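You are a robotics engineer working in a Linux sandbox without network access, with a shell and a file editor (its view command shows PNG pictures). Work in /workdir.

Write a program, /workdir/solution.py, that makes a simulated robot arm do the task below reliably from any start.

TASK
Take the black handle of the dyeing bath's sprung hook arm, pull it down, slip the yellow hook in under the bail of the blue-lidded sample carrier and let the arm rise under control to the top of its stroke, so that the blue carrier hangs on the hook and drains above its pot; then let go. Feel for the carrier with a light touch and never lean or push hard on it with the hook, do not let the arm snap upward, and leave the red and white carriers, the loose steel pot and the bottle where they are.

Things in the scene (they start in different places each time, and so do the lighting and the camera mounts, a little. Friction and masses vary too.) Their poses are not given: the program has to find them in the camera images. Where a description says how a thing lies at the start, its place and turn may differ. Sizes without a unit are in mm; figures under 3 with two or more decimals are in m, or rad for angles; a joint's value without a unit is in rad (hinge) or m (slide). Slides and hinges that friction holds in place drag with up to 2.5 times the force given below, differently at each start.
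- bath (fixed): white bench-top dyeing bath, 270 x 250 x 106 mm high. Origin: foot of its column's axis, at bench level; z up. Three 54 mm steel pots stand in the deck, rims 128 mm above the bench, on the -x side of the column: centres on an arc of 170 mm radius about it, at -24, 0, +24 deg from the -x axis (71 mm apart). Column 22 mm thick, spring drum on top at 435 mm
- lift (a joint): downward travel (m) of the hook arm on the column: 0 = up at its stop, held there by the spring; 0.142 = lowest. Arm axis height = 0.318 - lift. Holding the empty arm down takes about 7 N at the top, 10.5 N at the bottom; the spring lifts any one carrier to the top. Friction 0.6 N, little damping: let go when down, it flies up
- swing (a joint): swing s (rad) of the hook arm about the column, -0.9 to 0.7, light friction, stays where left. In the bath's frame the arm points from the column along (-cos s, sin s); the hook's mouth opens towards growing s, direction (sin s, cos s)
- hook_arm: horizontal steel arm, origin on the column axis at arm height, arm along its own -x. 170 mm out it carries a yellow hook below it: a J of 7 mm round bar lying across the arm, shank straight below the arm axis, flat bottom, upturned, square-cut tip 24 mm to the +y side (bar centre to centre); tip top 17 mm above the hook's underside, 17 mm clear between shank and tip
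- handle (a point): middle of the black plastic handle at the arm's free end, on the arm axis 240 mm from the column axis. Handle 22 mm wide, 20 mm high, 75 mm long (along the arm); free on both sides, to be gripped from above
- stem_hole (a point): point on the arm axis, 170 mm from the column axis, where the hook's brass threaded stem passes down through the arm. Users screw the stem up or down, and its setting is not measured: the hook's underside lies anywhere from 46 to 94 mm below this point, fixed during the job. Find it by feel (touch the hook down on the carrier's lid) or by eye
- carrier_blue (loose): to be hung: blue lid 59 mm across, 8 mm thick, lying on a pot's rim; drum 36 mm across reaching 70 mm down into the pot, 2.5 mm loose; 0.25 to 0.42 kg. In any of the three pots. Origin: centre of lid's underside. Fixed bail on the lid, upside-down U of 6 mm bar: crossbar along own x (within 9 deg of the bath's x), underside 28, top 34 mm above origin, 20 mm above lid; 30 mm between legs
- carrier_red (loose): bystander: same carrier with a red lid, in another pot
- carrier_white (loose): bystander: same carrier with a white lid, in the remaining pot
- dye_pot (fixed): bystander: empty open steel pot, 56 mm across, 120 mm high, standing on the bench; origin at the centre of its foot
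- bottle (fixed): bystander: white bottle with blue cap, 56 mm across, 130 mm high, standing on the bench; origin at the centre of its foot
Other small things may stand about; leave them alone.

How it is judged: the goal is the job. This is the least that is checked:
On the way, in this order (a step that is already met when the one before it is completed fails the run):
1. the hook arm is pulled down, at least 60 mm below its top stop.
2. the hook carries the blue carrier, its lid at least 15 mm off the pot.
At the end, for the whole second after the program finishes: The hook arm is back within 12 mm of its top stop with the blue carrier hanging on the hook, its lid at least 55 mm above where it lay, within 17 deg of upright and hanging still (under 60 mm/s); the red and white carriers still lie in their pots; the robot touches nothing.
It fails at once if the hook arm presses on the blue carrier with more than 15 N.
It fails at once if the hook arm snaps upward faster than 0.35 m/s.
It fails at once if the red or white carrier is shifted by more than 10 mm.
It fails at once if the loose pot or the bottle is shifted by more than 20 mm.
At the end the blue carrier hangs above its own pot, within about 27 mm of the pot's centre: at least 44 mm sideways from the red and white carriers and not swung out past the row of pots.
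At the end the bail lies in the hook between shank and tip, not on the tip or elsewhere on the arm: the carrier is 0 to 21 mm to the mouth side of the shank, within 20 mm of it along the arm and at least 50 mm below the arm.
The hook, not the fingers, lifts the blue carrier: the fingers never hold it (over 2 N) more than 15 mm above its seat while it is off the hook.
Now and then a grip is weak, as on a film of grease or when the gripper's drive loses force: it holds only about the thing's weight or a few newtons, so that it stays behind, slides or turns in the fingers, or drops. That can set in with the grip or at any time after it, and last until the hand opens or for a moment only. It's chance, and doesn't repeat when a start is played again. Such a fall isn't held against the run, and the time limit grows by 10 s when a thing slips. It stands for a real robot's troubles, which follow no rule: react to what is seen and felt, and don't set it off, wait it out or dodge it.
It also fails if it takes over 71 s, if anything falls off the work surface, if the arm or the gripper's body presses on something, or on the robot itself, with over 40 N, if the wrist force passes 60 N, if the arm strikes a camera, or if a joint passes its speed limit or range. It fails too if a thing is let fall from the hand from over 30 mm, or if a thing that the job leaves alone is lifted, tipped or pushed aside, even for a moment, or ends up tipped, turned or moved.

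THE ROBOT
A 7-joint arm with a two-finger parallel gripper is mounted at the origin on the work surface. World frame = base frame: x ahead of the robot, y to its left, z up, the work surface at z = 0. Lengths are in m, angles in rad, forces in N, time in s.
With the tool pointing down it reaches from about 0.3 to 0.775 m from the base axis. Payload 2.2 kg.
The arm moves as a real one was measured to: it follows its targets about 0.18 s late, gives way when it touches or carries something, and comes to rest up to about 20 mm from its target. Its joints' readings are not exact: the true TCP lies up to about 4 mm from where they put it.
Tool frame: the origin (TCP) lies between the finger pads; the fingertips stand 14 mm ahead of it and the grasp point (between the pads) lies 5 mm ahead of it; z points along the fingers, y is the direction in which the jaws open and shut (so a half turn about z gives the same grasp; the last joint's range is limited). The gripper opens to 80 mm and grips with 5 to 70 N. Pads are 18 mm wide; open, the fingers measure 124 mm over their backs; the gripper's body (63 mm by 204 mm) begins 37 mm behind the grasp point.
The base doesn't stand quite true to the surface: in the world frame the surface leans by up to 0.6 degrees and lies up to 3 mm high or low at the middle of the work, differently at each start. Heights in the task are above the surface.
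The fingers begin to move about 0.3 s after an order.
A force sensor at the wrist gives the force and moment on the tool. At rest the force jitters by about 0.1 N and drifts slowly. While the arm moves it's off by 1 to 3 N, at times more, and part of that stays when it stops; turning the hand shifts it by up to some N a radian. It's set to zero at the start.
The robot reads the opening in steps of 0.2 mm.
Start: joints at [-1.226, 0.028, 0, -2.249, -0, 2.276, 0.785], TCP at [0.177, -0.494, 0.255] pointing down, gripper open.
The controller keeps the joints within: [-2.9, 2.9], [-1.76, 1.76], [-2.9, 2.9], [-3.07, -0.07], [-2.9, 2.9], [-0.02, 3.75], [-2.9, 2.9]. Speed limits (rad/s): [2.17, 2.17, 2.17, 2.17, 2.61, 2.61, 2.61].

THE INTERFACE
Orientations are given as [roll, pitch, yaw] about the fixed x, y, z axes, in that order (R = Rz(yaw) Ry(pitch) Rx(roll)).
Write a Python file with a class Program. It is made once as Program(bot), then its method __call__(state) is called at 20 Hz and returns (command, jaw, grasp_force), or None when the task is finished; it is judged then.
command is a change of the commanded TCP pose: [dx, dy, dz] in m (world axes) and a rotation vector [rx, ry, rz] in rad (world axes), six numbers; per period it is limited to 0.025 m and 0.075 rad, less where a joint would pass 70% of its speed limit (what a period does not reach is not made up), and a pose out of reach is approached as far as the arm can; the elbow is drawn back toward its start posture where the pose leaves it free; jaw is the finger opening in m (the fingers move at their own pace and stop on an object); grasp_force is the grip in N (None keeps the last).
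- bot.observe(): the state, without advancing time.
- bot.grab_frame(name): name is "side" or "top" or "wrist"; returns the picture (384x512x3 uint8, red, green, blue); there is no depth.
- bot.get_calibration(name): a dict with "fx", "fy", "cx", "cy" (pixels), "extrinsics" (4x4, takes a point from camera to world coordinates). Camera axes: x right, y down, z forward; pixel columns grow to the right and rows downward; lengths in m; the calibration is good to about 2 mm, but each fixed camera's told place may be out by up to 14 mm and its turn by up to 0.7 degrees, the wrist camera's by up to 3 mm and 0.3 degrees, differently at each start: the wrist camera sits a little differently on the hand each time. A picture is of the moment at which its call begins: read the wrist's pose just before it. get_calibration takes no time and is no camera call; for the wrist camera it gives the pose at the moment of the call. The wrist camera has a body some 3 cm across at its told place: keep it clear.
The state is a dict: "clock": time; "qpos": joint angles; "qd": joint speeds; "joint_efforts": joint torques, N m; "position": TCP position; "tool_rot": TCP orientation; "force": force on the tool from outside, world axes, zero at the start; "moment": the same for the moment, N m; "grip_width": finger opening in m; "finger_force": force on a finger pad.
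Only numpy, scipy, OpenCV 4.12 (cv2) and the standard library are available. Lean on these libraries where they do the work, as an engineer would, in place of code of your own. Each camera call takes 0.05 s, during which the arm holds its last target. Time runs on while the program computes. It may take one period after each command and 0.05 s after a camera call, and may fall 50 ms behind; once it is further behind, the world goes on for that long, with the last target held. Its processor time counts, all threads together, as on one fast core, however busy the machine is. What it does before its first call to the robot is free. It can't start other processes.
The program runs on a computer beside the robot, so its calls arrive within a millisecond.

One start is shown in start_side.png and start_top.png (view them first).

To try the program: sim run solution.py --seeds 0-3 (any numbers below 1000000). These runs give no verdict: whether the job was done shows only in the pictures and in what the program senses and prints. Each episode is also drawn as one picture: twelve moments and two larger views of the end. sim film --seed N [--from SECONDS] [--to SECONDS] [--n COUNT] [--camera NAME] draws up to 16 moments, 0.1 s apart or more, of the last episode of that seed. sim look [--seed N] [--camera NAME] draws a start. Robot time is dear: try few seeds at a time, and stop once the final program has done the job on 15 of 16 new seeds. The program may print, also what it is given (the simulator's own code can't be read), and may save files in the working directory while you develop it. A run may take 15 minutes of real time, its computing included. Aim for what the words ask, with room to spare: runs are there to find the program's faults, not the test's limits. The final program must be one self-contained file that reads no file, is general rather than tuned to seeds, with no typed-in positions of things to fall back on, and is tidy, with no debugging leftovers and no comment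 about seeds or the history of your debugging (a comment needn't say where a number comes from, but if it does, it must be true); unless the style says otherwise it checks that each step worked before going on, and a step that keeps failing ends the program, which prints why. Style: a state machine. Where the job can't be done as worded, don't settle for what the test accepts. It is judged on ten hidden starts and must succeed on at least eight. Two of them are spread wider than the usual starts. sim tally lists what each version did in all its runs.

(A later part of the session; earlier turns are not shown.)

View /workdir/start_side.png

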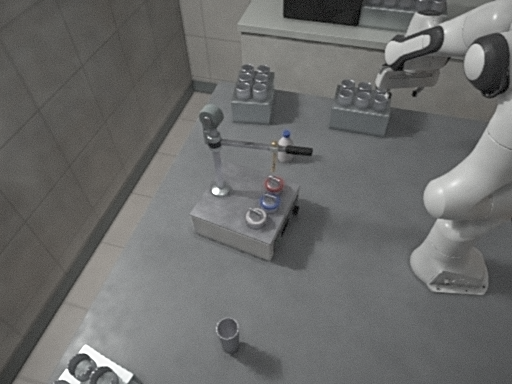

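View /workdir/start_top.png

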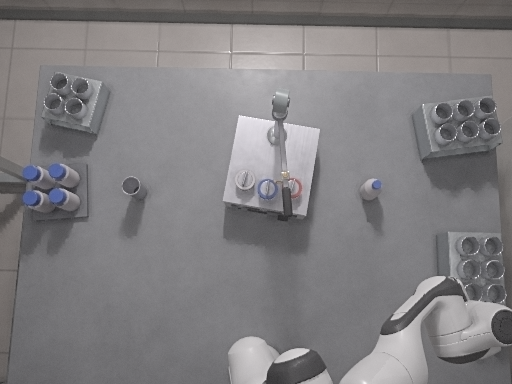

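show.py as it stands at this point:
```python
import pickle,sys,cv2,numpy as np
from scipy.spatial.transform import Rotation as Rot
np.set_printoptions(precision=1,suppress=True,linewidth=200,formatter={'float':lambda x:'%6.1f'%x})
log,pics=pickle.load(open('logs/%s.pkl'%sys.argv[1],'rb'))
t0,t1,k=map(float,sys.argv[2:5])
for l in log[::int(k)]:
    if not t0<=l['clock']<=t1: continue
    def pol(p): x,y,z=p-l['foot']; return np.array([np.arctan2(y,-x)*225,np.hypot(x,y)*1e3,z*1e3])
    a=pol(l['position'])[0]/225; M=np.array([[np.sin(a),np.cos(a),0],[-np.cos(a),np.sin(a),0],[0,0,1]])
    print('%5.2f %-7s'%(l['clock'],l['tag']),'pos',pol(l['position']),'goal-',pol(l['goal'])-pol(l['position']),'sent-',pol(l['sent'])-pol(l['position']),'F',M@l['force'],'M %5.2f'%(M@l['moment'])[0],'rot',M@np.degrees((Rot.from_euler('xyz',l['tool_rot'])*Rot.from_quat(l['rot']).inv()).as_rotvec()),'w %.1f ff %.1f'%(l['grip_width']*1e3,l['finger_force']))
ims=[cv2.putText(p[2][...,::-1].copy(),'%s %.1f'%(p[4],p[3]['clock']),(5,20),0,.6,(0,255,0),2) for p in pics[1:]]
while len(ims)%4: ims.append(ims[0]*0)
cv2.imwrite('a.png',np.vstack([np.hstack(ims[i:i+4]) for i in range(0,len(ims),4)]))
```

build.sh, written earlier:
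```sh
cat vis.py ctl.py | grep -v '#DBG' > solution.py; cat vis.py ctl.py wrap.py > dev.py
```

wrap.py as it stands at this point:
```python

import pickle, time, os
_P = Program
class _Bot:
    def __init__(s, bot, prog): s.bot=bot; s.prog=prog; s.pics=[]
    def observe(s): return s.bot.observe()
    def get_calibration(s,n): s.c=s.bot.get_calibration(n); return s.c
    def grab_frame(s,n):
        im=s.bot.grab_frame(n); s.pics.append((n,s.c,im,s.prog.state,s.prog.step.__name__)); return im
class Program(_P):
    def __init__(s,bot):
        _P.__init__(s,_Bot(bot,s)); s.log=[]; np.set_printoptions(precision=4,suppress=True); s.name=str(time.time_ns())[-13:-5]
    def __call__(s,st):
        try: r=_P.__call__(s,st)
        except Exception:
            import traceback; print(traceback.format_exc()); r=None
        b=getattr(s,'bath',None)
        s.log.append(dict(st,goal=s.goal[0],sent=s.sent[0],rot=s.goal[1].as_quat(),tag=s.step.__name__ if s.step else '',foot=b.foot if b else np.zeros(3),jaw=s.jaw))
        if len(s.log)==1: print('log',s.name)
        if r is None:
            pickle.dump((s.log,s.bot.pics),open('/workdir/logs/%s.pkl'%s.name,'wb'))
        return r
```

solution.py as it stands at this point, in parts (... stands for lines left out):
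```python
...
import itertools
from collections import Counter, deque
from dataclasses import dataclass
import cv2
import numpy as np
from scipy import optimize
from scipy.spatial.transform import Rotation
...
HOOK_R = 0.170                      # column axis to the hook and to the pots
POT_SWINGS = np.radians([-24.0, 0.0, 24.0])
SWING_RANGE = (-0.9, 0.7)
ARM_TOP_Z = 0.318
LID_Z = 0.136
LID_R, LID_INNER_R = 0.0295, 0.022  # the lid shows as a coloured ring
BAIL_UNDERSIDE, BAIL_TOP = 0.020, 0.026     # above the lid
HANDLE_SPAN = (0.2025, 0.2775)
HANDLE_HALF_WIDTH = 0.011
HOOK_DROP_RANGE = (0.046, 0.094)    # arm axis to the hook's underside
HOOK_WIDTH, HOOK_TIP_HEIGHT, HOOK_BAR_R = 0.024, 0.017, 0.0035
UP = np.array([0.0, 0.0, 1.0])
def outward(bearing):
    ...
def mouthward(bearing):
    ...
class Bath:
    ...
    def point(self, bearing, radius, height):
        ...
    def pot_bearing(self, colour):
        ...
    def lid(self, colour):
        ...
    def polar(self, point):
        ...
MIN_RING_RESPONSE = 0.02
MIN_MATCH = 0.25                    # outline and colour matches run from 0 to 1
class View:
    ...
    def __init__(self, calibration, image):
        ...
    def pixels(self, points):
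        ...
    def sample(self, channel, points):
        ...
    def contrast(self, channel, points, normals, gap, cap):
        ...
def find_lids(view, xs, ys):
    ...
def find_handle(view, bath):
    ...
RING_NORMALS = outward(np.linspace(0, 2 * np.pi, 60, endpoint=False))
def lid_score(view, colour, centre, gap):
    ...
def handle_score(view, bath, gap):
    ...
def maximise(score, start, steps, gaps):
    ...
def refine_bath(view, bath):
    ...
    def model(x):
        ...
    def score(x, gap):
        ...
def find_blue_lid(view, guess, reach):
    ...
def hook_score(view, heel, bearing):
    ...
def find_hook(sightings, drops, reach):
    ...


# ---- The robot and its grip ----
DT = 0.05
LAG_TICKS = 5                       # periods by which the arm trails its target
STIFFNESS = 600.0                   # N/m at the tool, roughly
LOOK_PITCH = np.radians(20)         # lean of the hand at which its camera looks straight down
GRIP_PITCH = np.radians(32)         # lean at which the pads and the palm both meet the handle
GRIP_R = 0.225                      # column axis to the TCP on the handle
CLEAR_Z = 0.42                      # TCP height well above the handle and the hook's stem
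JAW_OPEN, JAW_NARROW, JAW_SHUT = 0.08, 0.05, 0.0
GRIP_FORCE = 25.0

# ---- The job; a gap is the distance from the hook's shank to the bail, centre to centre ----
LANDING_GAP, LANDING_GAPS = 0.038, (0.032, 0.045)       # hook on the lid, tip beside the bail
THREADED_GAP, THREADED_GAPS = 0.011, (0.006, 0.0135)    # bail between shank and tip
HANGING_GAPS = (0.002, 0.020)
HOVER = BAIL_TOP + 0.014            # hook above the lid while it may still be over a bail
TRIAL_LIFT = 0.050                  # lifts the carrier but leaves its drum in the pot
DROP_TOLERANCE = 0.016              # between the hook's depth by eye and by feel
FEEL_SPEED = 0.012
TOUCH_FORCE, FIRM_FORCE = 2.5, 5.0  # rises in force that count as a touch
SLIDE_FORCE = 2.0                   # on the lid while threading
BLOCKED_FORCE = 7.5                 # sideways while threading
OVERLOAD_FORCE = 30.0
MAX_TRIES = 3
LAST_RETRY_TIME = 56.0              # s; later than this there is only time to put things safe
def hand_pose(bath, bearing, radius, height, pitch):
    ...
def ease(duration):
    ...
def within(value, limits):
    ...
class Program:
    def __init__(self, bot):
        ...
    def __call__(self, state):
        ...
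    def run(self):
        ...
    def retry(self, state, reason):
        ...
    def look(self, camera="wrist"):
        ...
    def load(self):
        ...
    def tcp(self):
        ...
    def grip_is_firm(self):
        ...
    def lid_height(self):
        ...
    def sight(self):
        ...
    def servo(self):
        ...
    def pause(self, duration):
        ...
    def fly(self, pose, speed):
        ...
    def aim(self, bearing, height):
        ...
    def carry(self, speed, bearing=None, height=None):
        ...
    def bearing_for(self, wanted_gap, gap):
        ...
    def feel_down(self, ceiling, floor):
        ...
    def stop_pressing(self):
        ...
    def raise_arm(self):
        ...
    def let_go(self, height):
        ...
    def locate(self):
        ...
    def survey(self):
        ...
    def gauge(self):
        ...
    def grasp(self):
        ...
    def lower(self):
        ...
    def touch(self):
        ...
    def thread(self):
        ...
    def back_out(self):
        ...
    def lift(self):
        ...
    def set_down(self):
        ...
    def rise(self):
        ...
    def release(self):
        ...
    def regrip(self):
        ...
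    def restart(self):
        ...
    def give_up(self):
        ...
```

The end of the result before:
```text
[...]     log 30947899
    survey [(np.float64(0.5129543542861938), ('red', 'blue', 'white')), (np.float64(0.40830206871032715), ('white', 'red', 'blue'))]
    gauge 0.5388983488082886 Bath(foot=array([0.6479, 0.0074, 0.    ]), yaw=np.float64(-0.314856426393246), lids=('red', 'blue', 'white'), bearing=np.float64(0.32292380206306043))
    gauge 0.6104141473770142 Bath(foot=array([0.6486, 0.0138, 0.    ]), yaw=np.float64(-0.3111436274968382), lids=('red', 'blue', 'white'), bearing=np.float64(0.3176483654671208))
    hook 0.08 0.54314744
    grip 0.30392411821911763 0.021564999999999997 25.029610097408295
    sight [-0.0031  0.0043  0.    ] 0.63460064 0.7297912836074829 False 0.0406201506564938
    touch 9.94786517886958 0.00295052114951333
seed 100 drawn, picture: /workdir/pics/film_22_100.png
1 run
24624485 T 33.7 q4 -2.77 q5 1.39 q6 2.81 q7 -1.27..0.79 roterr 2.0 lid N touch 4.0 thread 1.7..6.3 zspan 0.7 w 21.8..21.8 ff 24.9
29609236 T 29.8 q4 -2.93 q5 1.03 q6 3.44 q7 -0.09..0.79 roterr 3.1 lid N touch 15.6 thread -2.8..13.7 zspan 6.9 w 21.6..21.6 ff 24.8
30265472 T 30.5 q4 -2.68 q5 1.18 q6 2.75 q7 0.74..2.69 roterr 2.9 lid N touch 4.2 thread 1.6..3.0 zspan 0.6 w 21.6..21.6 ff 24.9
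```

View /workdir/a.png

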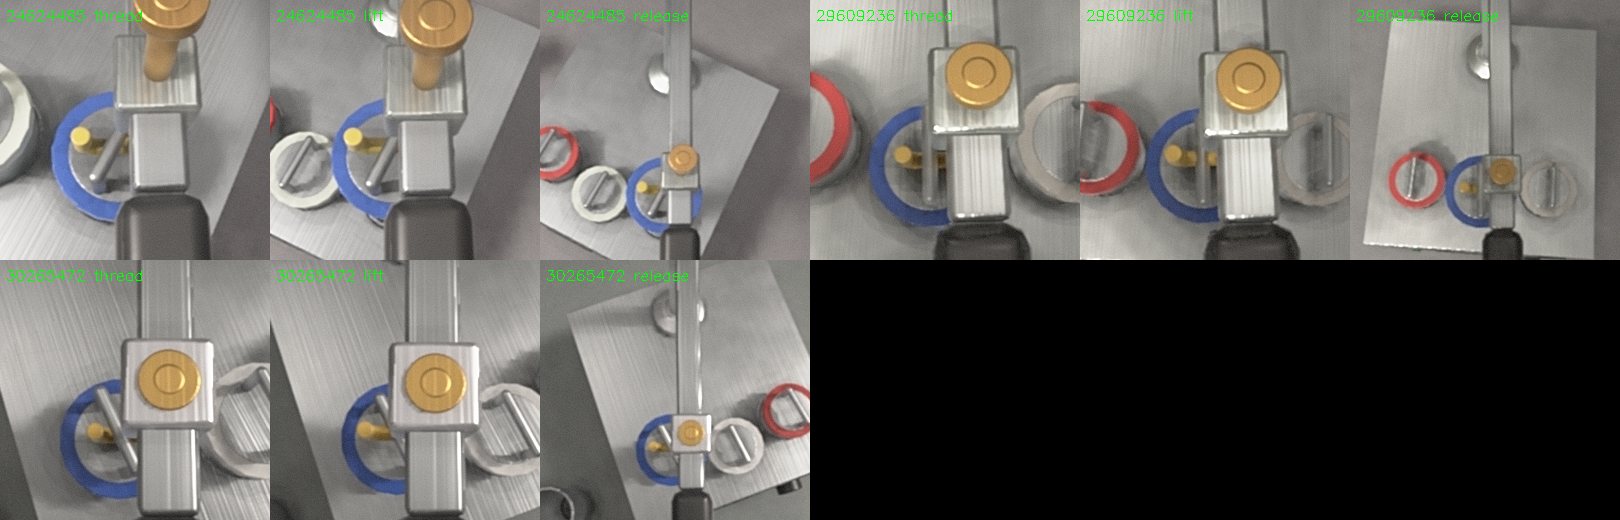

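```bash
cd /workdir; python3 show.py 29609236 13 23 2 | cut -c1-170; python3 - <<'E'
import pickle,glob,numpy as np
np.set_printoptions(precision=2,suppress=True)
log,_=pickle.load(open('/workdir/logs/29609236.pkl','rb'))
for l in log[240:460:8]: print('%.1f'%l['clock'],l['tag'],l['qpos'])
E
```

```text
13.09 lower   pos [ -10.5  224.6  302.9] goal- [   1.9    0.4  -15.1] sent- [   6.0    1.0  -19.3] F [  -1.3   -3.0    3.1] M  0.17 rot [  -0.4    0.3    0.6] w 21.6 ff 2
13.19 lower   pos [  -9.9  224.5  301.7] goal- [   1.4    0.5  -19.7] sent- [   5.4    2.8  -25.3] F [  -1.0    1.8    5.9] M  0.43 rot [  -0.6    0.4    0.5] w 21.6 ff 2
13.29 lower   pos [  -9.1  224.4  299.1] goal- [   0.6    0.6  -23.4] sent- [   4.4    5.0  -29.9] F [  -1.2    1.6    7.2] M  0.45 rot [  -1.1    0.4    0.2] w 21.6 ff 2
13.39 lower   pos [  -7.7  224.4  294.6] goal- [  -0.8    0.6  -25.5] sent- [   2.4    2.7  -32.7] F [  -1.1   -1.0    7.3] M  0.34 rot [  -1.3    0.1   -0.1] w 21.6 ff 2
13.49 lower   pos [  -6.6  224.3  288.5] goal- [  -1.9    0.7  -26.0] sent- [   0.5    3.6  -34.1] F [  -0.4    1.4    7.7] M  0.61 rot [  -1.4   -0.1   -0.4] w 21.6 ff 2
13.59 lower   pos [  -6.4  224.2  281.0] goal- [  -2.1    0.8  -25.0] sent- [  -0.0    4.1  -33.8] F [  -0.4    1.1    7.7] M  0.68 rot [  -1.5   -0.3   -0.5] w 21.6 ff 2
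13.69 lower   pos [  -6.5  224.0  273.0] goal- [  -2.0    1.0  -23.2] sent- [  -0.2    4.1  -32.8] F [   0.6    1.2    8.3] M  0.64 rot [  -1.5   -0.3   -0.4] w 21.6 ff 2
13.79 lower   pos [  -6.6  223.9  265.3] goal- [  -2.0    1.1  -21.0] sent- [  -0.5    4.7  -31.4] F [   0.3    1.4    8.2] M  0.69 rot [  -1.6   -0.4   -0.4] w 21.6 ff 2
13.89 lower   pos [  -6.6  223.8  257.9] goal- [  -1.9    1.2  -18.5] sent- [  -0.7    5.0  -29.8] F [   0.1    1.5    8.5] M  0.69 rot [  -1.6   -0.5   -0.4] w 21.6 ff 2
13.99 lower   pos [  -6.6  223.7  251.1] goal- [  -1.9    1.3  -15.6] sent- [  -1.0    4.9  -27.2] F [  -0.2    0.8    8.9] M  0.69 rot [  -1.7   -0.6   -0.3] w 21.6 ff 2
14.09 lower   pos [  -6.8  223.6  244.9] goal- [  -1.8    1.4  -12.3] sent- [  -1.0    5.6  -24.0] F [   0.2    1.8    8.9] M  0.73 rot [  -1.7   -0.6   -0.3] w 21.6 ff 2
14.19 lower   pos [  -7.0  223.5  239.6] goal- [  -1.6    1.5   -8.5] sent- [  -1.1    5.9  -20.3] F [  -0.1    1.6    8.7] M  0.64 rot [  -1.7   -0.6   -0.2] w 21.6 ff 2
14.29 lower   pos [  -7.1  223.4  235.8] goal- [  -1.5    1.6   -4.9] sent- [  -1.1    6.3  -16.8] F [   0.2    1.6    8.8] M  0.58 rot [  -1.7   -0.6   -0.2] w 21.6 ff 2
14.39 lower   pos [  -7.2  223.4  233.6] goal- [  -1.4    1.6   -2.7] sent- [  -1.2    6.1  -14.9] F [   0.5    1.0    8.5] M  0.50 rot [  -1.7   -0.6   -0.2] w 21.6 ff 2
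14.49 lower   pos [  -7.3  223.4  232.7] goal- [  -1.2    1.6   -1.8] sent- [  -1.2    5.9  -14.4] F [   0.7    0.7    8.6] M  0.44 rot [  -1.7   -0.6   -0.2] w 21.6 ff 2
14.59 lower   pos [  -7.4  223.4  232.5] goal- [  -1.1    1.6   -1.6] sent- [  -1.2    5.9  -14.2] F [   0.4    1.0    8.9] M  0.44 rot [  -1.7   -0.6   -0.1] w 21.6 ff 2
14.69 lower   pos [  -7.5  223.4  232.2] goal- [  -1.0    1.6   -1.3] sent- [  -1.3    5.9  -14.1] F [   0.4    0.8    9.0] M  0.44 rot [  -1.7   -0.6   -0.1] w 21.6 ff 2
14.79 lower   pos [  -7.6  223.3  232.0] goal- [  -1.0    1.7   -1.1] sent- [  -1.4    5.7  -14.0] F [   0.5    0.6    9.0] M  0.42 rot [  -1.7   -0.6   -0.1] w 21.6 ff 2
14.89 lower   pos [  -7.6  223.3  231.9] goal- [  -0.9    1.7   -1.0] sent- [  -1.4    5.7  -14.0] F [   0.5    0.6    9.2] M  0.43 rot [  -1.7   -0.6   -0.1] w 21.6 ff 2
14.99 lower   pos [  -7.6  223.3  231.8] goal- [  -0.6    1.7   -0.9] sent- [  -1.3    5.6  -14.0] F [   0.5    0.5    9.2] M  0.41 rot [  -1.7   -0.6   -0.0] w 21.6 ff 2
15.14 lower   pos [  -7.7  223.3  231.6] goal- [   1.2    1.7   -0.7] sent- [   0.4    5.4  -13.8] F [   0.7    0.4    9.2] M  0.44 rot [  -1.8   -0.6    0.4] w 21.6 ff 2
15.24 lower   pos [  -7.7  223.3  231.6] goal- [   3.9    1.7   -0.7] sent- [   2.9    5.9  -13.9] F [   0.7    1.2    9.4] M  0.56 rot [  -1.8   -0.6    1.1] w 21.6 ff 2
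15.34 lower   pos [  -7.7  223.3  231.5] goal- [   6.5    1.7   -0.6] sent- [   5.8    6.4  -14.0] F [   0.5    2.2    9.2] M  0.72 rot [  -1.8   -0.6    1.8] w 21.6 ff 2
15.44 lower   pos [  -6.6  223.3  231.4] goal- [   7.2    1.7   -0.5] sent- [   7.1    7.1  -13.9] F [  -1.1    1.9    9.1] M  0.81 rot [  -1.8   -0.5    2.0] w 21.6 ff 2
15.54 touch   pos [  -5.0  223.3  231.3] goal- [   5.9    1.7   -1.0] sent- [   6.6    6.5  -14.4] F [  -0.9    1.0    9.0] M  0.75 rot [  -1.9   -0.2    1.8] w 21.6 ff 2
15.64 touch   pos [  -3.2  223.4  231.2] goal- [   4.1    1.6   -2.1] sent- [   5.5    6.9  -15.5] F [  -0.6    1.5    8.8] M  0.77 rot [  -1.9   -0.2    1.4] w 21.6 ff 2
15.74 touch   pos [  -2.3  223.5  230.7] goal- [   3.2    1.5   -2.8] sent- [   5.1    6.4  -16.0] F [  -0.6    0.3    8.7] M  0.56 rot [  -1.9   -0.1    1.2] w 21.6 ff 2
15.84 touch   pos [  -2.2  223.5  230.3] goal- [   3.1    1.5   -3.6] sent- [   5.5    5.6  -17.2] F [  -0.7    0.5    8.8] M  0.53 rot [  -1.8   -0.0    1.1] w 21.6 ff 2
15.94 touch   pos [  -1.7  223.5  229.8] goal- [   2.5    1.5   -4.3] sent- [   5.2    6.7  -18.3] F [  -1.1    1.6    8.9] M  0.65 rot [  -1.8   -0.1    1.1] w 21.6 ff 2
16.04 touch   pos [  -1.1  223.5  228.5] goal- [   2.0    1.5   -4.2] sent- [   4.7    6.6  -18.4] F [  -0.9    0.7    9.0] M  0.58 rot [  -1.9   -0.1    0.9] w 21.6 ff 2
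16.14 touch   pos [  -0.6  223.4  227.0] goal- [   1.5    1.6   -3.9] sent- [   4.3    6.4  -18.1] F [  -1.5    0.6    8.7] M  0.56 rot [  -1.9   -0.1    0.8] w 21.6 ff 2
16.24 touch   pos [  -0.3  223.4  225.3] goal- [   1.2    1.6   -3.4] sent- [   4.1    6.9  -17.5] F [  -1.5    1.5    8.8] M  0.60 rot [  -1.9   -0.1    0.7] w 21.6 ff 2
16.34 touch   pos [  -0.1  223.4  223.8] goal- [   1.0    1.6   -3.1] sent- [   3.9    6.8  -17.1] F [  -1.2    1.1    9.2] M  0.57 rot [  -1.9   -0.2    0.7] w 21.6 ff 2
16.44 touch   pos [   0.1  223.4  222.5] goal- [   0.8    1.6   -3.0] sent- [   3.8    6.7  -17.0] F [  -1.1    0.9    8.9] M  0.56 rot [  -1.9   -0.2    0.6] w 21.6 ff 2
16.54 touch   pos [   0.3  223.4  221.4] goal- [   0.6    1.6   -3.1] sent- [   3.6    7.1  -17.1] F [  -1.0    1.2    9.1] M  0.58 rot [  -1.9   -0.2    0.6] w 21.6 ff 2
16.64 touch   pos [   0.5  223.4  220.2] goal- [   0.4    1.6   -3.1] sent- [   3.4    6.9  -17.1] F [  -0.7    0.8    9.0] M  0.56 rot [  -1.9   -0.3    0.5] w 21.6 ff 2
16.74 touch   pos [   0.7  223.4  218.9] goal- [   0.2    1.6   -3.0] sent- [   3.1    7.1  -17.0] F [  -0.7    1.2    9.0] M  0.57 rot [  -1.9   -0.4    0.4] w 21.6 ff 2
16.84 touch   pos [   0.9  223.4  217.5] goal- [  -0.0    1.6   -2.8] sent- [   2.8    7.5  -16.8] F [  -0.9    1.4    8.6] M  0.56 rot [  -1.9   -0.4    0.4] w 21.6 ff 2
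16.94 touch   pos [   1.1  223.3  216.2] goal- [  -0.3    1.7   -2.7] sent- [   2.5    7.6  -16.6] F [  -0.9    1.3    8.9] M  0.52 rot [  -1.9   -0.5    0.3] w 21.6 ff 2
17.04 touch   pos [   1.3  223.3  215.1] goal- [  -0.4    1.7   -2.8] sent- [   2.2    7.7  -16.6] F [  -1.0    1.2    9.2] M  0.51 rot [  -1.9   -0.5    0.2] w 21.6 ff 2
17.14 touch   pos [   1.5  223.3  213.9] goal- [  -0.6    1.7   -2.8] sent- [   1.9    7.9  -16.6] F [  -0.4    1.3    9.2] M  0.51 rot [  -1.9   -0.6    0.2] w 21.6 ff 2
17.24 touch   pos [   1.7  223.3  212.7] goal- [  -0.8    1.7   -2.8] sent- [   1.5    7.9  -16.5] F [  -0.4    1.1    9.5] M  0.47 rot [  -1.9   -0.6    0.1] w 21.6 ff 2
17.34 touch   pos [   1.8  223.3  211.4] goal- [  -1.0    1.7   -2.7] sent- [   1.1    8.0  -16.5] F [  -0.4    1.3    9.2] M  0.46 rot [  -2.0   -0.7    0.0] w 21.6 ff 2
17.44 touch   pos [   2.0  223.3  210.2] goal- [  -1.1    1.7   -2.7] sent- [   0.7    8.3  -16.3] F [  -0.0    1.2    9.1] M  0.45 rot [  -1.9   -0.7   -0.1] w 21.6 ff 2
17.54 touch   pos [   2.2  223.3  208.9] goal- [  -1.3    1.7   -2.6] sent- [   0.3    8.1  -16.1] F [  -0.0    0.9    9.3] M  0.44 rot [  -1.9   -0.8   -0.1] w 21.6 ff 2
17.64 touch   pos [   2.1  223.3  207.7] goal- [  -1.2    1.7   -2.6] sent- [   0.2    8.1  -16.1] F [  -0.1    1.0    9.2] M  0.42 rot [  -1.9   -0.8   -0.1] w 21.6 ff 2
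17.74 touch   pos [   2.0  223.2  206.5] goal- [  -1.1    1.8   -2.6] sent- [   0.1    8.3  -16.0] F [   0.3    0.9    9.5] M  0.43 rot [  -1.9   -0.7   -0.0] w 21.6 ff 2
17.84 touch   pos [   1.9  223.2  205.2] goal- [  -1.0    1.8   -2.5] sent- [   0.1    8.4  -15.9] F [   0.6    0.9    9.6] M  0.38 rot [  -1.9   -0.7    0.0] w 21.6 ff 2
17.94 touch   pos [   1.8  223.2  204.1] goal- [  -0.9    1.8   -2.6] sent- [   0.1    8.3  -15.9] F [   0.5    0.9    9.2] M  0.36 rot [  -1.9   -0.7    0.1] w 21.6 ff 2
18.04 touch   pos [   1.6  223.2  202.9] goal- [  -0.8    1.8   -2.6] sent- [   0.2    8.8  -15.8] F [   0.3    1.3    9.2] M  0.37 rot [  -1.9   -0.7    0.1] w 21.6 ff 2
18.14 touch   pos [   1.3  223.1  202.2] goal- [  -0.4    1.9   -2.5] sent- [   0.6   14.9   -9.1] F [   2.0    9.2   18.8] M  0.55 rot [  -2.1   -0.5    0.2] w 21.6 ff 2
18.24 touch   pos [   1.5  223.0  202.2] goal- [  -0.6    2.0   -2.5] sent- [   0.3   15.8   -6.2] F [   1.2    4.6   16.8] M  0.27 rot [  -2.3   -0.2    0.2] w 21.6 ff 2
18.34 touch   pos [   1.5  223.1  204.1] goal- [  -0.6    1.9   -4.4] sent- [   0.1    8.3  -15.8] F [  -0.2   -3.6    7.8] M  0.35 rot [  -2.4    0.1    0.3] w 21.6 ff 2
18.44 touch   pos [   1.1  223.2  205.3] goal- [  -0.2    1.8   -5.6] sent- [   0.6    6.7  -16.1] F [   0.5   -4.0   10.2] M -0.22 rot [  -2.4    0.1    0.4] w 21.6 ff 2
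18.54 touch   pos [   1.4  223.1  202.2] goal- [  -0.5    1.9   -2.5] sent- [   0.2   10.0   -9.6] F [  -0.5    6.6   19.2] M  0.23 rot [  -2.2   -0.3    0.3] w 21.6 ff 2
18.64 thread  pos [   1.1  222.8  201.8] goal- [  -0.2    2.2   -2.1] sent- [   0.6   22.1    0.1] F [   2.2   12.9   22.8] M  0.84 rot [  -2.4   -0.1    0.2] w 21.6 ff 2
18.84 thread  pos [   0.8  223.1  206.5] goal- [   0.3    1.9   -6.8] sent- [   1.2    7.0  -15.5] F [   0.0   -6.8    7.1] M  0.08 rot [  -2.4    0.2    0.5] w 21.6 ff 2
18.94 thread  pos [   0.7  223.2  208.6] goal- [   0.9    1.8   -8.9] sent- [   1.8    5.0  -17.3] F [   0.3   -6.6    9.2] M -0.18 rot [  -2.5    0.3    0.6] w 21.6 ff 2
19.04 thread  pos [   1.1  223.2  206.1] goal- [   1.1    1.8   -6.4] sent- [   1.9    6.1  -14.7] F [  -1.2   -2.6    9.2] M  0.04 rot [  -2.2   -0.1    0.7] w 21.6 ff 2
19.14 thread  pos [   1.2  223.2  204.4] goal- [   1.8    1.8   -4.7] sent- [   2.7    5.3  -14.0] F [  -1.0   -3.1    9.1] M -0.06 rot [  -2.1   -0.3    0.8] w 21.6 ff 2
19.24 thread  pos [   1.1  223.2  204.1] goal- [   2.7    1.8   -4.4] sent- [   3.9    5.2  -13.9] F [  -0.7   -1.8    9.5] M  0.06 rot [  -2.1   -0.3    1.0] w 21.6 ff 2
19.34 thread  pos [   1.3  223.1  203.6] goal- [   3.6    1.9   -3.9] sent- [   5.2    5.8  -13.8] F [  -1.2   -0.1    9.6] M  0.34 rot [  -2.1   -0.3    1.3] w 21.6 ff 2
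19.44 thread  pos [   1.5  223.1  203.2] goal- [   4.6    1.9   -3.5] sent- [   6.6    7.0  -13.7] F [  -1.3    1.8    9.8] M  0.59 rot [  -2.1   -0.3    1.5] w 21.6 ff 2
19.54 thread  pos [   2.0  223.2  202.8] goal- [   5.4    1.8   -3.1] sent- [   8.0    7.5  -13.9] F [  -1.2    1.4    9.4] M  0.47 rot [  -2.1   -0.3    1.7] w 21.6 ff 2
19.64 thread  pos [   2.8  223.2  202.6] goal- [   6.0    1.8   -2.9] sent- [   9.1    7.1  -13.7] F [  -1.0    1.2   10.3] M  0.44 rot [  -2.1   -0.3    1.8] w 21.6 ff 2
19.74 thread  pos [   3.9  223.2  202.5] goal- [   6.4    1.8   -2.8] sent- [   9.9    7.8  -13.3] F [  -1.4    2.0   11.0] M  0.55 rot [  -2.2   -0.3    1.9] w 21.6 ff 2
19.84 thread  pos [   5.4  223.2  202.6] goal- [   6.5    1.8   -2.9] sent- [  10.3    7.6  -13.6] F [  -1.9    0.7   10.0] M  0.56 rot [  -2.2   -0.4    2.0] w 21.6 ff 2
19.94 thread  pos [   7.4  223.3  202.6] goal- [   6.1    1.7   -2.9] sent- [  10.1    7.1  -14.7] F [  -1.7    0.6    9.5] M  0.55 rot [  -2.2   -0.5    2.0] w 21.6 ff 2
20.04 thread  pos [   8.9  223.4  202.4] goal- [   6.2    1.6   -2.7] sent- [  10.4    9.2  -12.6] F [  -2.0    3.9   13.3] M  0.63 rot [  -2.3   -0.4    1.9] w 21.6 ff 2
20.14 thread  pos [  10.8  223.4  202.5] goal- [   6.1    1.6   -2.8] sent- [  10.5    8.6  -12.9] F [  -2.6    0.4   10.3] M  0.52 rot [  -2.4   -0.4    2.0] w 21.6 ff 2
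20.24 thread  pos [  14.2  223.7  203.1] goal- [   4.4    1.3   -3.4] sent- [   8.3    3.6  -16.5] F [  -2.6   -4.0    8.5] M  0.16 rot [  -2.3   -0.6    1.9] w 21.6 ff 2
20.34 thread  pos [  16.1  223.7  202.4] goal- [   4.1    1.3   -2.7] sent- [   7.7    8.4  -13.8] F [  -2.0    5.3   13.7] M  0.70 rot [  -2.2   -0.6    1.7] w 21.6 ff 2
20.44 thread  pos [  17.6  223.6  202.2] goal- [   4.2    1.4   -2.5] sent- [   7.6   13.1   -8.9] F [  -1.9    3.8   14.2] M  0.70 rot [  -2.5   -0.5    1.7] w 21.6 ff 2
20.54 thread  pos [  20.1  223.9  203.6] goal- [   3.3    1.1   -3.9] sent- [   6.7    2.2  -16.9] F [  -2.1   -8.8    6.5] M -0.15 rot [  -2.6   -0.6    1.6] w 21.6 ff 2
20.64 thread  pos [  22.8  224.0  204.9] goal- [   2.2    1.0   -5.2] sent- [   4.7    2.1  -17.6] F [  -1.7   -3.3    9.7] M -0.02 rot [  -2.6   -0.6    1.5] w 21.6 ff 2
20.74 thread  pos [  23.4  223.9  201.9] goal- [   3.1    1.1   -2.2] sent- [   5.7    8.9  -10.7] F [  -1.2   10.9   20.3] M  0.73 rot [  -2.3   -0.8    1.5] w 21.6 ff 2
20.84 thread  pos [  24.3  223.9  202.1] goal- [   3.6    1.1   -2.4] sent- [   6.4   11.1   -9.0] F [  -2.6    4.5   14.7] M  0.75 rot [  -2.6   -0.7    1.7] w 21.6 ff 2
20.94 thread  pos [  26.6  224.2  204.3] goal- [   2.6    0.8   -4.6] sent- [   5.3    0.9  -17.1] F [  -0.5   -5.3    8.4] M  0.22 rot [  -2.7   -0.8    1.3] w 21.6 ff 2
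21.04 thread  pos [  28.8  224.2  204.5] goal- [   1.7    0.8   -4.8] sent- [   3.6    4.2  -15.9] F [  -1.5    0.6   10.1] M  0.61 rot [  -2.6   -0.8    1.3] w 21.6 ff 2
21.14 thread  pos [  28.8  224.0  201.8] goal- [   2.7    1.0   -2.1] sent- [   4.9   10.2   -8.9] F [  -1.5   12.1   19.8] M  1.00 rot [  -2.4   -0.8    1.4] w 21.6 ff 2
21.24 thread  pos [  29.2  224.2  202.0] goal- [   3.2    0.8   -2.3] sent- [   5.8    9.5   -8.4] F [  -2.2    1.0   13.6] M  0.18 rot [  -2.5   -0.7    1.6] w 21.6 ff 2
21.34 thread  pos [  31.7  224.4  204.6] goal- [   1.5    0.6   -4.9] sent- [   3.7   -0.1  -16.6] F [  -0.8   -5.4    8.4] M  0.28 rot [  -2.7   -0.9    1.0] w 21.6 ff 2
21.44 thread  pos [  33.3  224.4  204.4] goal- [   0.5    0.6   -4.7] sent- [   2.1    4.4  -15.1] F [  -1.1    0.8   10.1] M  0.76 rot [  -2.6   -0.8    1.0] w 21.6 ff 2
21.54 thread  pos [  33.0  224.2  201.7] goal- [   1.2    0.8   -2.0] sent- [   3.1   12.6   -5.4] F [  -0.2   11.3   19.9] M  0.83 rot [  -2.4   -0.7    1.0] w 21.6 ff 2
21.64 thread  pos [  33.5  224.5  202.5] goal- [   0.9    0.5   -2.8] sent- [   3.0    6.0  -10.2] F [  -0.4   -7.9    7.3] M -0.19 rot [  -2.5   -0.8    0.8] w 21.6 ff 2
21.74 thread  pos [  35.6  224.6  205.9] goal- [  -1.1    0.4   -6.2] sent- [   0.1    1.3  -16.0] F [  -0.4   -3.0    9.3] M  0.50 rot [  -2.6   -0.8    0.4] w 21.6 ff 2
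21.84 thread  pos [  35.3  224.4  204.7] goal- [  -0.8    0.6   -5.0] sent- [   0.5    5.3  -14.2] F [   0.3    3.4   10.0] M  1.04 rot [  -2.5   -0.7    0.5] w 21.6 ff 2
21.94 thread  pos [  34.3  224.6  202.3] goal- [   0.2    0.4   -2.6] sent- [   1.9    5.5  -11.6] F [  -0.2    0.3   12.9] M  0.04 rot [  -2.2   -0.5    0.7] w 21.6 ff 2
22.04 thread  pos [  34.4  224.6  202.3] goal- [   0.1    0.4   -2.6] sent- [   1.8    4.7  -10.3] F [   0.2    0.2   12.4] M  0.10 rot [  -2.2   -0.5    0.7] w 21.6 ff 2
22.14 thread  pos [  34.6  224.5  202.4] goal- [  -0.1    0.5   -2.7] sent- [   1.5    5.0  -11.1] F [  -0.9    1.0   10.1] M  0.49 rot [  -2.3   -0.5    0.7] w 21.6 ff 2
22.24 lift    pos [  34.5  224.5  202.6] goal- [  -0.0    0.5    0.1] sent- [   1.7    5.6  -11.4] F [  -0.5    1.0    8.4] M  0.79 rot [  -2.3   -0.5    0.7] w 21.6 ff 2
22.39 lift    pos [  34.4  224.5  202.5] goal- [   0.1    0.5    1.0] sent- [   1.8    4.2  -10.4] F [   0.1   -0.5    9.3] M  0.38 rot [  -2.3   -0.5    0.7] w 21.6 ff 2
22.49 lift    pos [  34.5  224.5  202.5] goal- [   0.0    0.5    2.5] sent- [   1.7    4.1   -8.9] F [  -0.3   -0.1    9.1] M  0.46 rot [  -2.3   -0.5    0.7] w 21.6 ff 2
22.59 lift    pos [  34.6  224.6  202.7] goal- [  -0.1    0.4    4.3] sent- [   1.6    2.9   -7.0] F [  -0.5   -2.8    7.4] M  0.39 rot [  -2.3   -0.5    0.7] w 21.6 ff 2
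22.69 lift    pos [  35.3  224.6  203.8] goal- [  -0.8    0.4    5.9] sent- [   0.5    0.4   -5.4] F [  -0.4   -3.3    8.1] M  0.30 rot [  -2.3   -0.6    0.4] w 21.6 ff 2
22.79 lift    pos [  36.1  224.6  205.2] goal- [  -1.7    0.4    7.5] sent- [  -1.0    0.5   -3.5] F [  -0.2   -1.8    7.8] M  0.50 rot [  -2.3   -0.7    0.2] w 21.6 ff 2
22.89 lift    pos [  36.0  224.7  207.0] goal- [  -1.6    0.3    9.1] sent- [  -1.1    0.2   -1.4] F [  -0.1   -1.4    7.7] M  0.44 rot [  -2.2   -0.7    0.1] w 21.6 ff 2
22.99 lift    pos [  35.8  224.7  209.7] goal- [  -1.3    0.3   10.2] sent- [  -0.9   -0.2   -0.1] F [   0.1   -1.0    7.0] M  0.42 rot [  -2.0   -0.6    0.1] w 21.6 ff 2
12.6 lower [-0.1  -0.5  -0.22 -2.83  0.36  2.84  0.06]
13.0 lower [-0.13 -0.52 -0.16 -2.85  0.36  2.86  0.13]
13.4 lower [-0.09 -0.5  -0.19 -2.88  0.38  2.93  0.13]
13.8 lower [ 0.05 -0.43 -0.3  -2.9   0.45  3.04  0.06]
14.2 lower [ 0.25 -0.37 -0.49 -2.9   0.54  3.14 -0.04]
14.6 lower [ 0.33 -0.35 -0.56 -2.9   0.55  3.17 -0.06]
15.0 lower [ 0.34 -0.35 -0.58 -2.9   0.55  3.18 -0.07]
15.4 lower [ 0.35 -0.35 -0.57 -2.9   0.56  3.18 -0.07]
15.8 touch [ 0.33 -0.34 -0.53 -2.91  0.58  3.2  -0.05]
16.2 touch [ 0.39 -0.33 -0.59 -2.91  0.59  3.23 -0.05]
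16.6 touch [ 0.47 -0.32 -0.66 -2.91  0.59  3.26 -0.05]
17.0 touch [ 0.55 -0.32 -0.73 -2.92  0.59  3.28 -0.05]
17.4 touch [ 0.62 -0.32 -0.81 -2.92  0.59  3.31 -0.05]
17.8 touch [ 0.7  -0.32 -0.89 -2.92  0.58  3.33 -0.05]
18.2 touch [ 0.76 -0.32 -0.95 -2.92  0.56  3.36 -0.05]
18.6 thread [ 0.77 -0.32 -0.97 -2.92  0.56  3.36 -0.05]
19.1 thread [ 0.72 -0.32 -0.91 -2.92  0.57  3.34 -0.05]
19.5 thread [ 0.74 -0.31 -0.93 -2.92  0.57  3.35 -0.04]
19.9 thread [ 0.75 -0.3  -0.91 -2.92  0.59  3.37 -0.02]
20.3 thread [ 0.75 -0.28 -0.87 -2.93  0.64  3.39  0.02]
20.7 thread [ 0.77 -0.27 -0.84 -2.93  0.68  3.42  0.05]
21.1 thread [ 0.77 -0.25 -0.81 -2.93  0.71  3.43  0.07]
21.5 thread [ 0.76 -0.24 -0.78 -2.92  0.75  3.44  0.09]
21.9 thread [ 0.74 -0.23 -0.74 -2.92  0.79  3.44  0.07]
22.4 lift [ 0.74 -0.23 -0.73 -2.92  0.79  3.44  0.07]
22.8 lift [ 0.69 -0.23 -0.67 -2.91  0.82  3.43  0.06]
23.2 lift [ 0.37 -0.23 -0.32 -2.88  1.02  3.34 -0.08]
23.6 lift [-0.11 -0.25  0.14 -2.88  0.96  3.22 -0.02]
```

```bash
cd /workdir; python3 - <<'E'
s=open('wrap.py').read()
s=s.replace("        if r is None:\n","        if r is None or len(s.log)%40==0:\n").replace("pickle.dump((s.log,s.bot.pics),open('/workdir/logs/%s.pkl'%s.name,'wb'))","""pickle.dump((s.log,s.bot.pics),open('/workdir/logs/%s.pkl'%s.name,'wb'))""")
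open('wrap.py','w').write(s)
E
sed -i 's/^GRIP_PITCH = np.radians(32)/GRIP_PITCH = np.radians(15)/; s/^GRIP_R = 0.225/GRIP_R = 0.242/' ctl.py; sed -i 's/225/242/g' show.py
cat > x.py <<'E'

def _grasp(self):
    yield from self.carry(0.05, height=ARM_TOP_Z + 0.003)
    yield from self.pause(0.2)
    self.force_zero = np.mean(self.forces, 0)
    r=yield from self.feel_down(ARM_TOP_Z, ARM_TOP_Z - 0.035)
    self.top = self.tcp()[1]; print('palm',r,self.top)
    for d in (0,.002,.004,.006,.009,.013):
        self.aim(self.bearing, self.top+d); yield from self.pause(1.0)
        z,f=self.tcp()[1]-self.top,self.load()
        self.jaw=0; yield from self.pause(1.1)
        print('dz %.1f -> %.1f'%(z*1e3,(self.tcp()[1]-self.top)*1e3),f,self.load(),self.state['grip_width'],self.state['finger_force'])
        self.look(); self.jaw=.035; yield from self.pause(.5)
    return None
_P.grasp=_grasp
E
sh build.sh; cat dev.py x.py > p1.py; sim run p1.py --seeds 1;  python3 show.py $(ls -t logs | head -1 | cut -d. -f1) 9 12 2
```

View /workdir/a.png

```text
seed 1: ran (28.69 s, 0.19 s of it while the program computed)
  peaks (forces smoothed over 0.04 s; joint_speed as a share of its limit): {'wrist_N': 5.06, 'joint_speed': 0.42}
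  printed:
    log 31926355
    survey [(np.float64(0.489071249961853), ('blue', 'white', 'red'))]
    gauge 0.4899192154407501 Bath(foot=array([0.6388, 0.1008, 0.    ]), yaw=np.float64(0.2290563676045575), lids=('blue', 'white', 'red'), bearing=np.float64(-0.5246449668226935))
    gauge 0.5375461578369141 Bath(foot=array([0.6397, 0.1073, 0.    ]), yaw=np.float64(0.23763219142895353), lids=('blue', 'white', 'red'), bearing=np.float64(-0.5328070587662476))
    hook 0.052 0.5682825
    palm 0.3746372643650948 0.29601868186797936
    dz -0.6 -> -0.6 [-0.8813 -0.3677  4.2271] [-1.8301 -0.4945  4.8694] 0.004313 18.04349155878299
    dz 0.4 -> 1.3 [-0.587   0.0023  3.2841] [-1.9862 -0.5765  2.3464] 0.0047669999999999995 18.756117193915998
    dz 2.7 -> 3.5 [-0.0255  0.1917  0.3744] [ 0.0336 -0.8911  0.0981] 0.0056749999999999995 19.454883927101037
    dz 5.6 -> 5.7 [-0.0766 -0.2078 -0.0131] [ 0.7744 -0.0192 -1.1598] 0.008399 18.562153761959053
    dz 9.1 -> 9.1 [-0.0789  0.2668  0.3075] [0.7291 1.7605 0.141 ] 0.021338 24.9861597995693
    dz 13.1 -> 13.3 [0.2975 0.3711 0.2562] [0.0805 0.6995 0.2237] 0.021792 24.991311728954315
seed 1 drawn, picture: /workdir/pics/film_23_1.png
1 run
 9.09 _grasp  pos [-129.1  241.9  321.7] goal- [   0.2    0.1   -3.1] sent- [   1.0   -2.4   -2.7] F [   5.3   -2.5    1.1] M  0.38 rot [   0.2   -0.6   -0.7] w 49.9 ff 0.0
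 9.19 _grasp  pos [-129.1  242.0  321.4] goal- [   0.2    0.0   -4.0] sent- [   1.0   -2.5   -3.8] F [   5.2   -2.6    1.4] M  0.39 rot [   0.2   -0.5   -0.7] w 49.9 ff 0.0
 9.29 _grasp  pos [-129.0  242.2  320.5] goal- [   0.1   -0.2   -4.3] sent- [   0.9   -2.8   -4.5] F [   5.7   -2.7    1.2] M  0.40 rot [   0.2   -0.5   -0.7] w 49.9 ff 0.0
 9.39 _grasp  pos [-128.9  242.3  319.2] goal- [  -0.0   -0.3   -4.2] sent- [   0.8   -3.1   -4.5] F [   5.4   -2.4    1.0] M  0.40 rot [   0.2   -0.5   -0.8] w 49.9 ff 0.0
 9.49 _grasp  pos [-128.9  242.3  317.7] goal- [  -0.1   -0.3   -3.9] sent- [   0.7   -3.2   -4.2] F [   5.3   -2.6    0.8] M  0.40 rot [   0.2   -0.5   -0.8] w 49.9 ff 0.0
 9.59 _grasp  pos [-128.9  242.3  316.1] goal- [  -0.1   -0.3   -3.5] sent- [   0.7   -3.1   -3.9] F [   5.5   -2.7    1.3] M  0.40 rot [   0.2   -0.4   -0.8] w 49.9 ff 0.0
 9.69 _grasp  pos [-128.9  242.2  314.8] goal- [  -0.0   -0.2   -3.4] sent- [   0.7   -3.0   -3.7] F [   5.2   -3.0    1.3] M  0.38 rot [   0.3   -0.4   -0.8] w 49.9 ff 0.0
 9.79 _grasp  pos [-129.0  242.1  313.5] goal- [   0.0   -0.1   -3.3] sent- [   0.8   -2.9   -3.7] F [   5.2   -2.4    1.6] M  0.38 rot [   0.3   -0.4   -0.8] w 49.9 ff 0.0
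 9.89 _grasp  pos [-129.0  242.1  312.3] goal- [   0.1   -0.1   -3.3] sent- [   0.9   -2.9   -3.8] F [   5.3   -2.4    1.1] M  0.41 rot [   0.3   -0.4   -0.8] w 49.9 ff 0.0
 9.99 _grasp  pos [-129.0  242.1  311.2] goal- [   0.1   -0.1   -3.4] sent- [   0.9   -2.9   -3.9] F [   5.3   -2.3    0.7] M  0.39 rot [   0.3   -0.4   -0.9] w 49.9 ff 0.0
10.09 _grasp  pos [-129.0  242.1  310.0] goal- [   0.1   -0.1   -3.4] sent- [   0.9   -3.0   -3.9] F [   5.1   -2.7    1.0] M  0.40 rot [   0.3   -0.3   -0.9] w 49.9 ff 0.0
10.19 _grasp  pos [-129.0  242.1  308.7] goal- [   0.0   -0.1   -3.3] sent- [   0.8   -3.0   -3.9] F [   5.2   -2.9    1.4] M  0.39 rot [   0.4   -0.3   -0.9] w 49.9 ff 0.0
10.29 _grasp  pos [-129.0  242.1  307.5] goal- [   0.0   -0.1   -3.3] sent- [   0.8   -3.0   -3.9] F [   4.7   -2.9    1.1] M  0.40 rot [   0.4   -0.3   -0.9] w 49.9 ff 0.0
10.39 _grasp  pos [-129.0  242.1  306.2] goal- [   0.0   -0.1   -3.2] sent- [   0.8   -3.0   -3.9] F [   5.0   -2.6    1.1] M  0.39 rot [   0.4   -0.3   -0.9] w 49.9 ff 0.0
10.49 _grasp  pos [-129.0  242.1  305.0] goal- [   0.0   -0.1   -3.2] sent- [   0.9   -3.0   -3.8] F [   5.0   -2.9    1.2] M  0.38 rot [   0.4   -0.3   -0.9] w 49.9 ff 0.0
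10.59 _grasp  pos [-129.0  242.1  303.8] goal- [   0.0   -0.1   -3.2] sent- [   0.9   -3.0   -3.9] F [   5.1   -3.0    0.9] M  0.39 rot [   0.4   -0.2   -1.0] w 49.9 ff 0.0
10.69 _grasp  pos [-129.0  242.1  302.6] goal- [   0.0   -0.1   -3.2] sent- [   0.9   -3.0   -3.9] F [   5.0   -2.6    1.0] M  0.39 rot [   0.5   -0.2   -1.0] w 49.9 ff 0.0
10.79 _grasp  pos [-129.0  242.1  301.4] goal- [   0.0   -0.1   -3.2] sent- [   0.9   -3.0   -3.9] F [   5.2   -2.8    1.2] M  0.39 rot [   0.5   -0.2   -1.0] w 49.9 ff 0.0
10.89 _grasp  pos [-129.0  242.1  300.1] goal- [   0.1   -0.1   -3.1] sent- [   0.9   -3.0   -3.9] F [   5.1   -3.0    1.0] M  0.39 rot [   0.5   -0.2   -1.0] w 49.9 ff 0.0
10.99 _grasp  pos [-129.0  242.1  298.9] goal- [   0.1   -0.1   -3.1] sent- [   1.0   -3.1   -3.9] F [   5.0   -2.9    1.1] M  0.38 rot [   0.5   -0.1   -1.0] w 49.9 ff 0.0
11.09 _grasp  pos [-129.1  242.0  297.9] goal- [   0.1   -0.0   -3.3] sent- [   1.1   -3.0   -4.2] F [   5.3   -2.4    1.9] M  0.41 rot [   0.5   -0.1   -1.0] w 49.9 ff 0.0
11.19 _grasp  pos [-129.2  241.9  297.5] goal- [   0.3    0.1   -4.1] sent- [   1.3   -2.8   -5.4] F [   5.5   -2.4    2.5] M  0.41 rot [   0.5   -0.0   -1.0] w 49.9 ff 0.0
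11.29 _grasp  pos [-129.3  241.8  297.2] goal- [   0.3    0.2   -5.0] sent- [   1.4   -2.7   -7.0] F [   5.3   -2.3    2.7] M  0.42 rot [   0.4    0.0   -0.9] w 49.9 ff 0.0
11.39 _grasp  pos [-129.3  241.8  296.7] goal- [   0.3    0.2   -5.7] sent- [   1.5   -2.6   -8.4] F [   5.2   -2.3    3.3] M  0.43 rot [   0.4    0.1   -0.9] w 49.9 ff 0.0
11.49 _grasp  pos [-129.4  241.8  296.0] goal- [   0.4    0.2    0.0] sent- [   1.7   -2.6   -3.4] F [   5.3   -1.8    4.2] M  0.46 rot [   0.3    0.2   -0.9] w 49.9 ff 0.0
11.59 _grasp  pos [-129.4  241.8  295.5] goal- [   0.5    0.2    0.6] sent- [   1.8   -2.5   -3.6] F [   5.5   -1.6    4.6] M  0.46 rot [   0.3    0.3   -0.9] w 49.9 ff 0.0
11.69 _grasp  pos [-129.4  241.8  295.5] goal- [   0.5    0.2    0.6] sent- [   1.9   -2.4   -4.9] F [   5.4   -1.5    5.1] M  0.46 rot [   0.3    0.3   -0.9] w 49.9 ff 0.0
11.79 _grasp  pos [-129.4  241.8  295.5] goal- [   0.5    0.2    0.6] sent- [   1.9   -2.4   -2.5] F [   5.5   -1.6    4.8] M  0.48 rot [   0.3    0.3   -0.9] w 49.9 ff 0.0
11.89 _grasp  pos [-129.4  241.8  295.5] goal- [   0.5    0.2    0.6] sent- [   2.0   -2.3   -2.4] F [   5.4   -1.6    5.0] M  0.49 rot [   0.3    0.3   -0.9] w 49.9 ff 0.0
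11.99 _grasp  pos [-129.4  241.8  295.5] goal- [   0.5    0.2    0.6] sent- [   2.1   -2.3   -2.4] F [   5.2   -1.6    5.0] M  0.47 rot [   0.3    0.3   -0.9] w 49.9 ff 0.0
```

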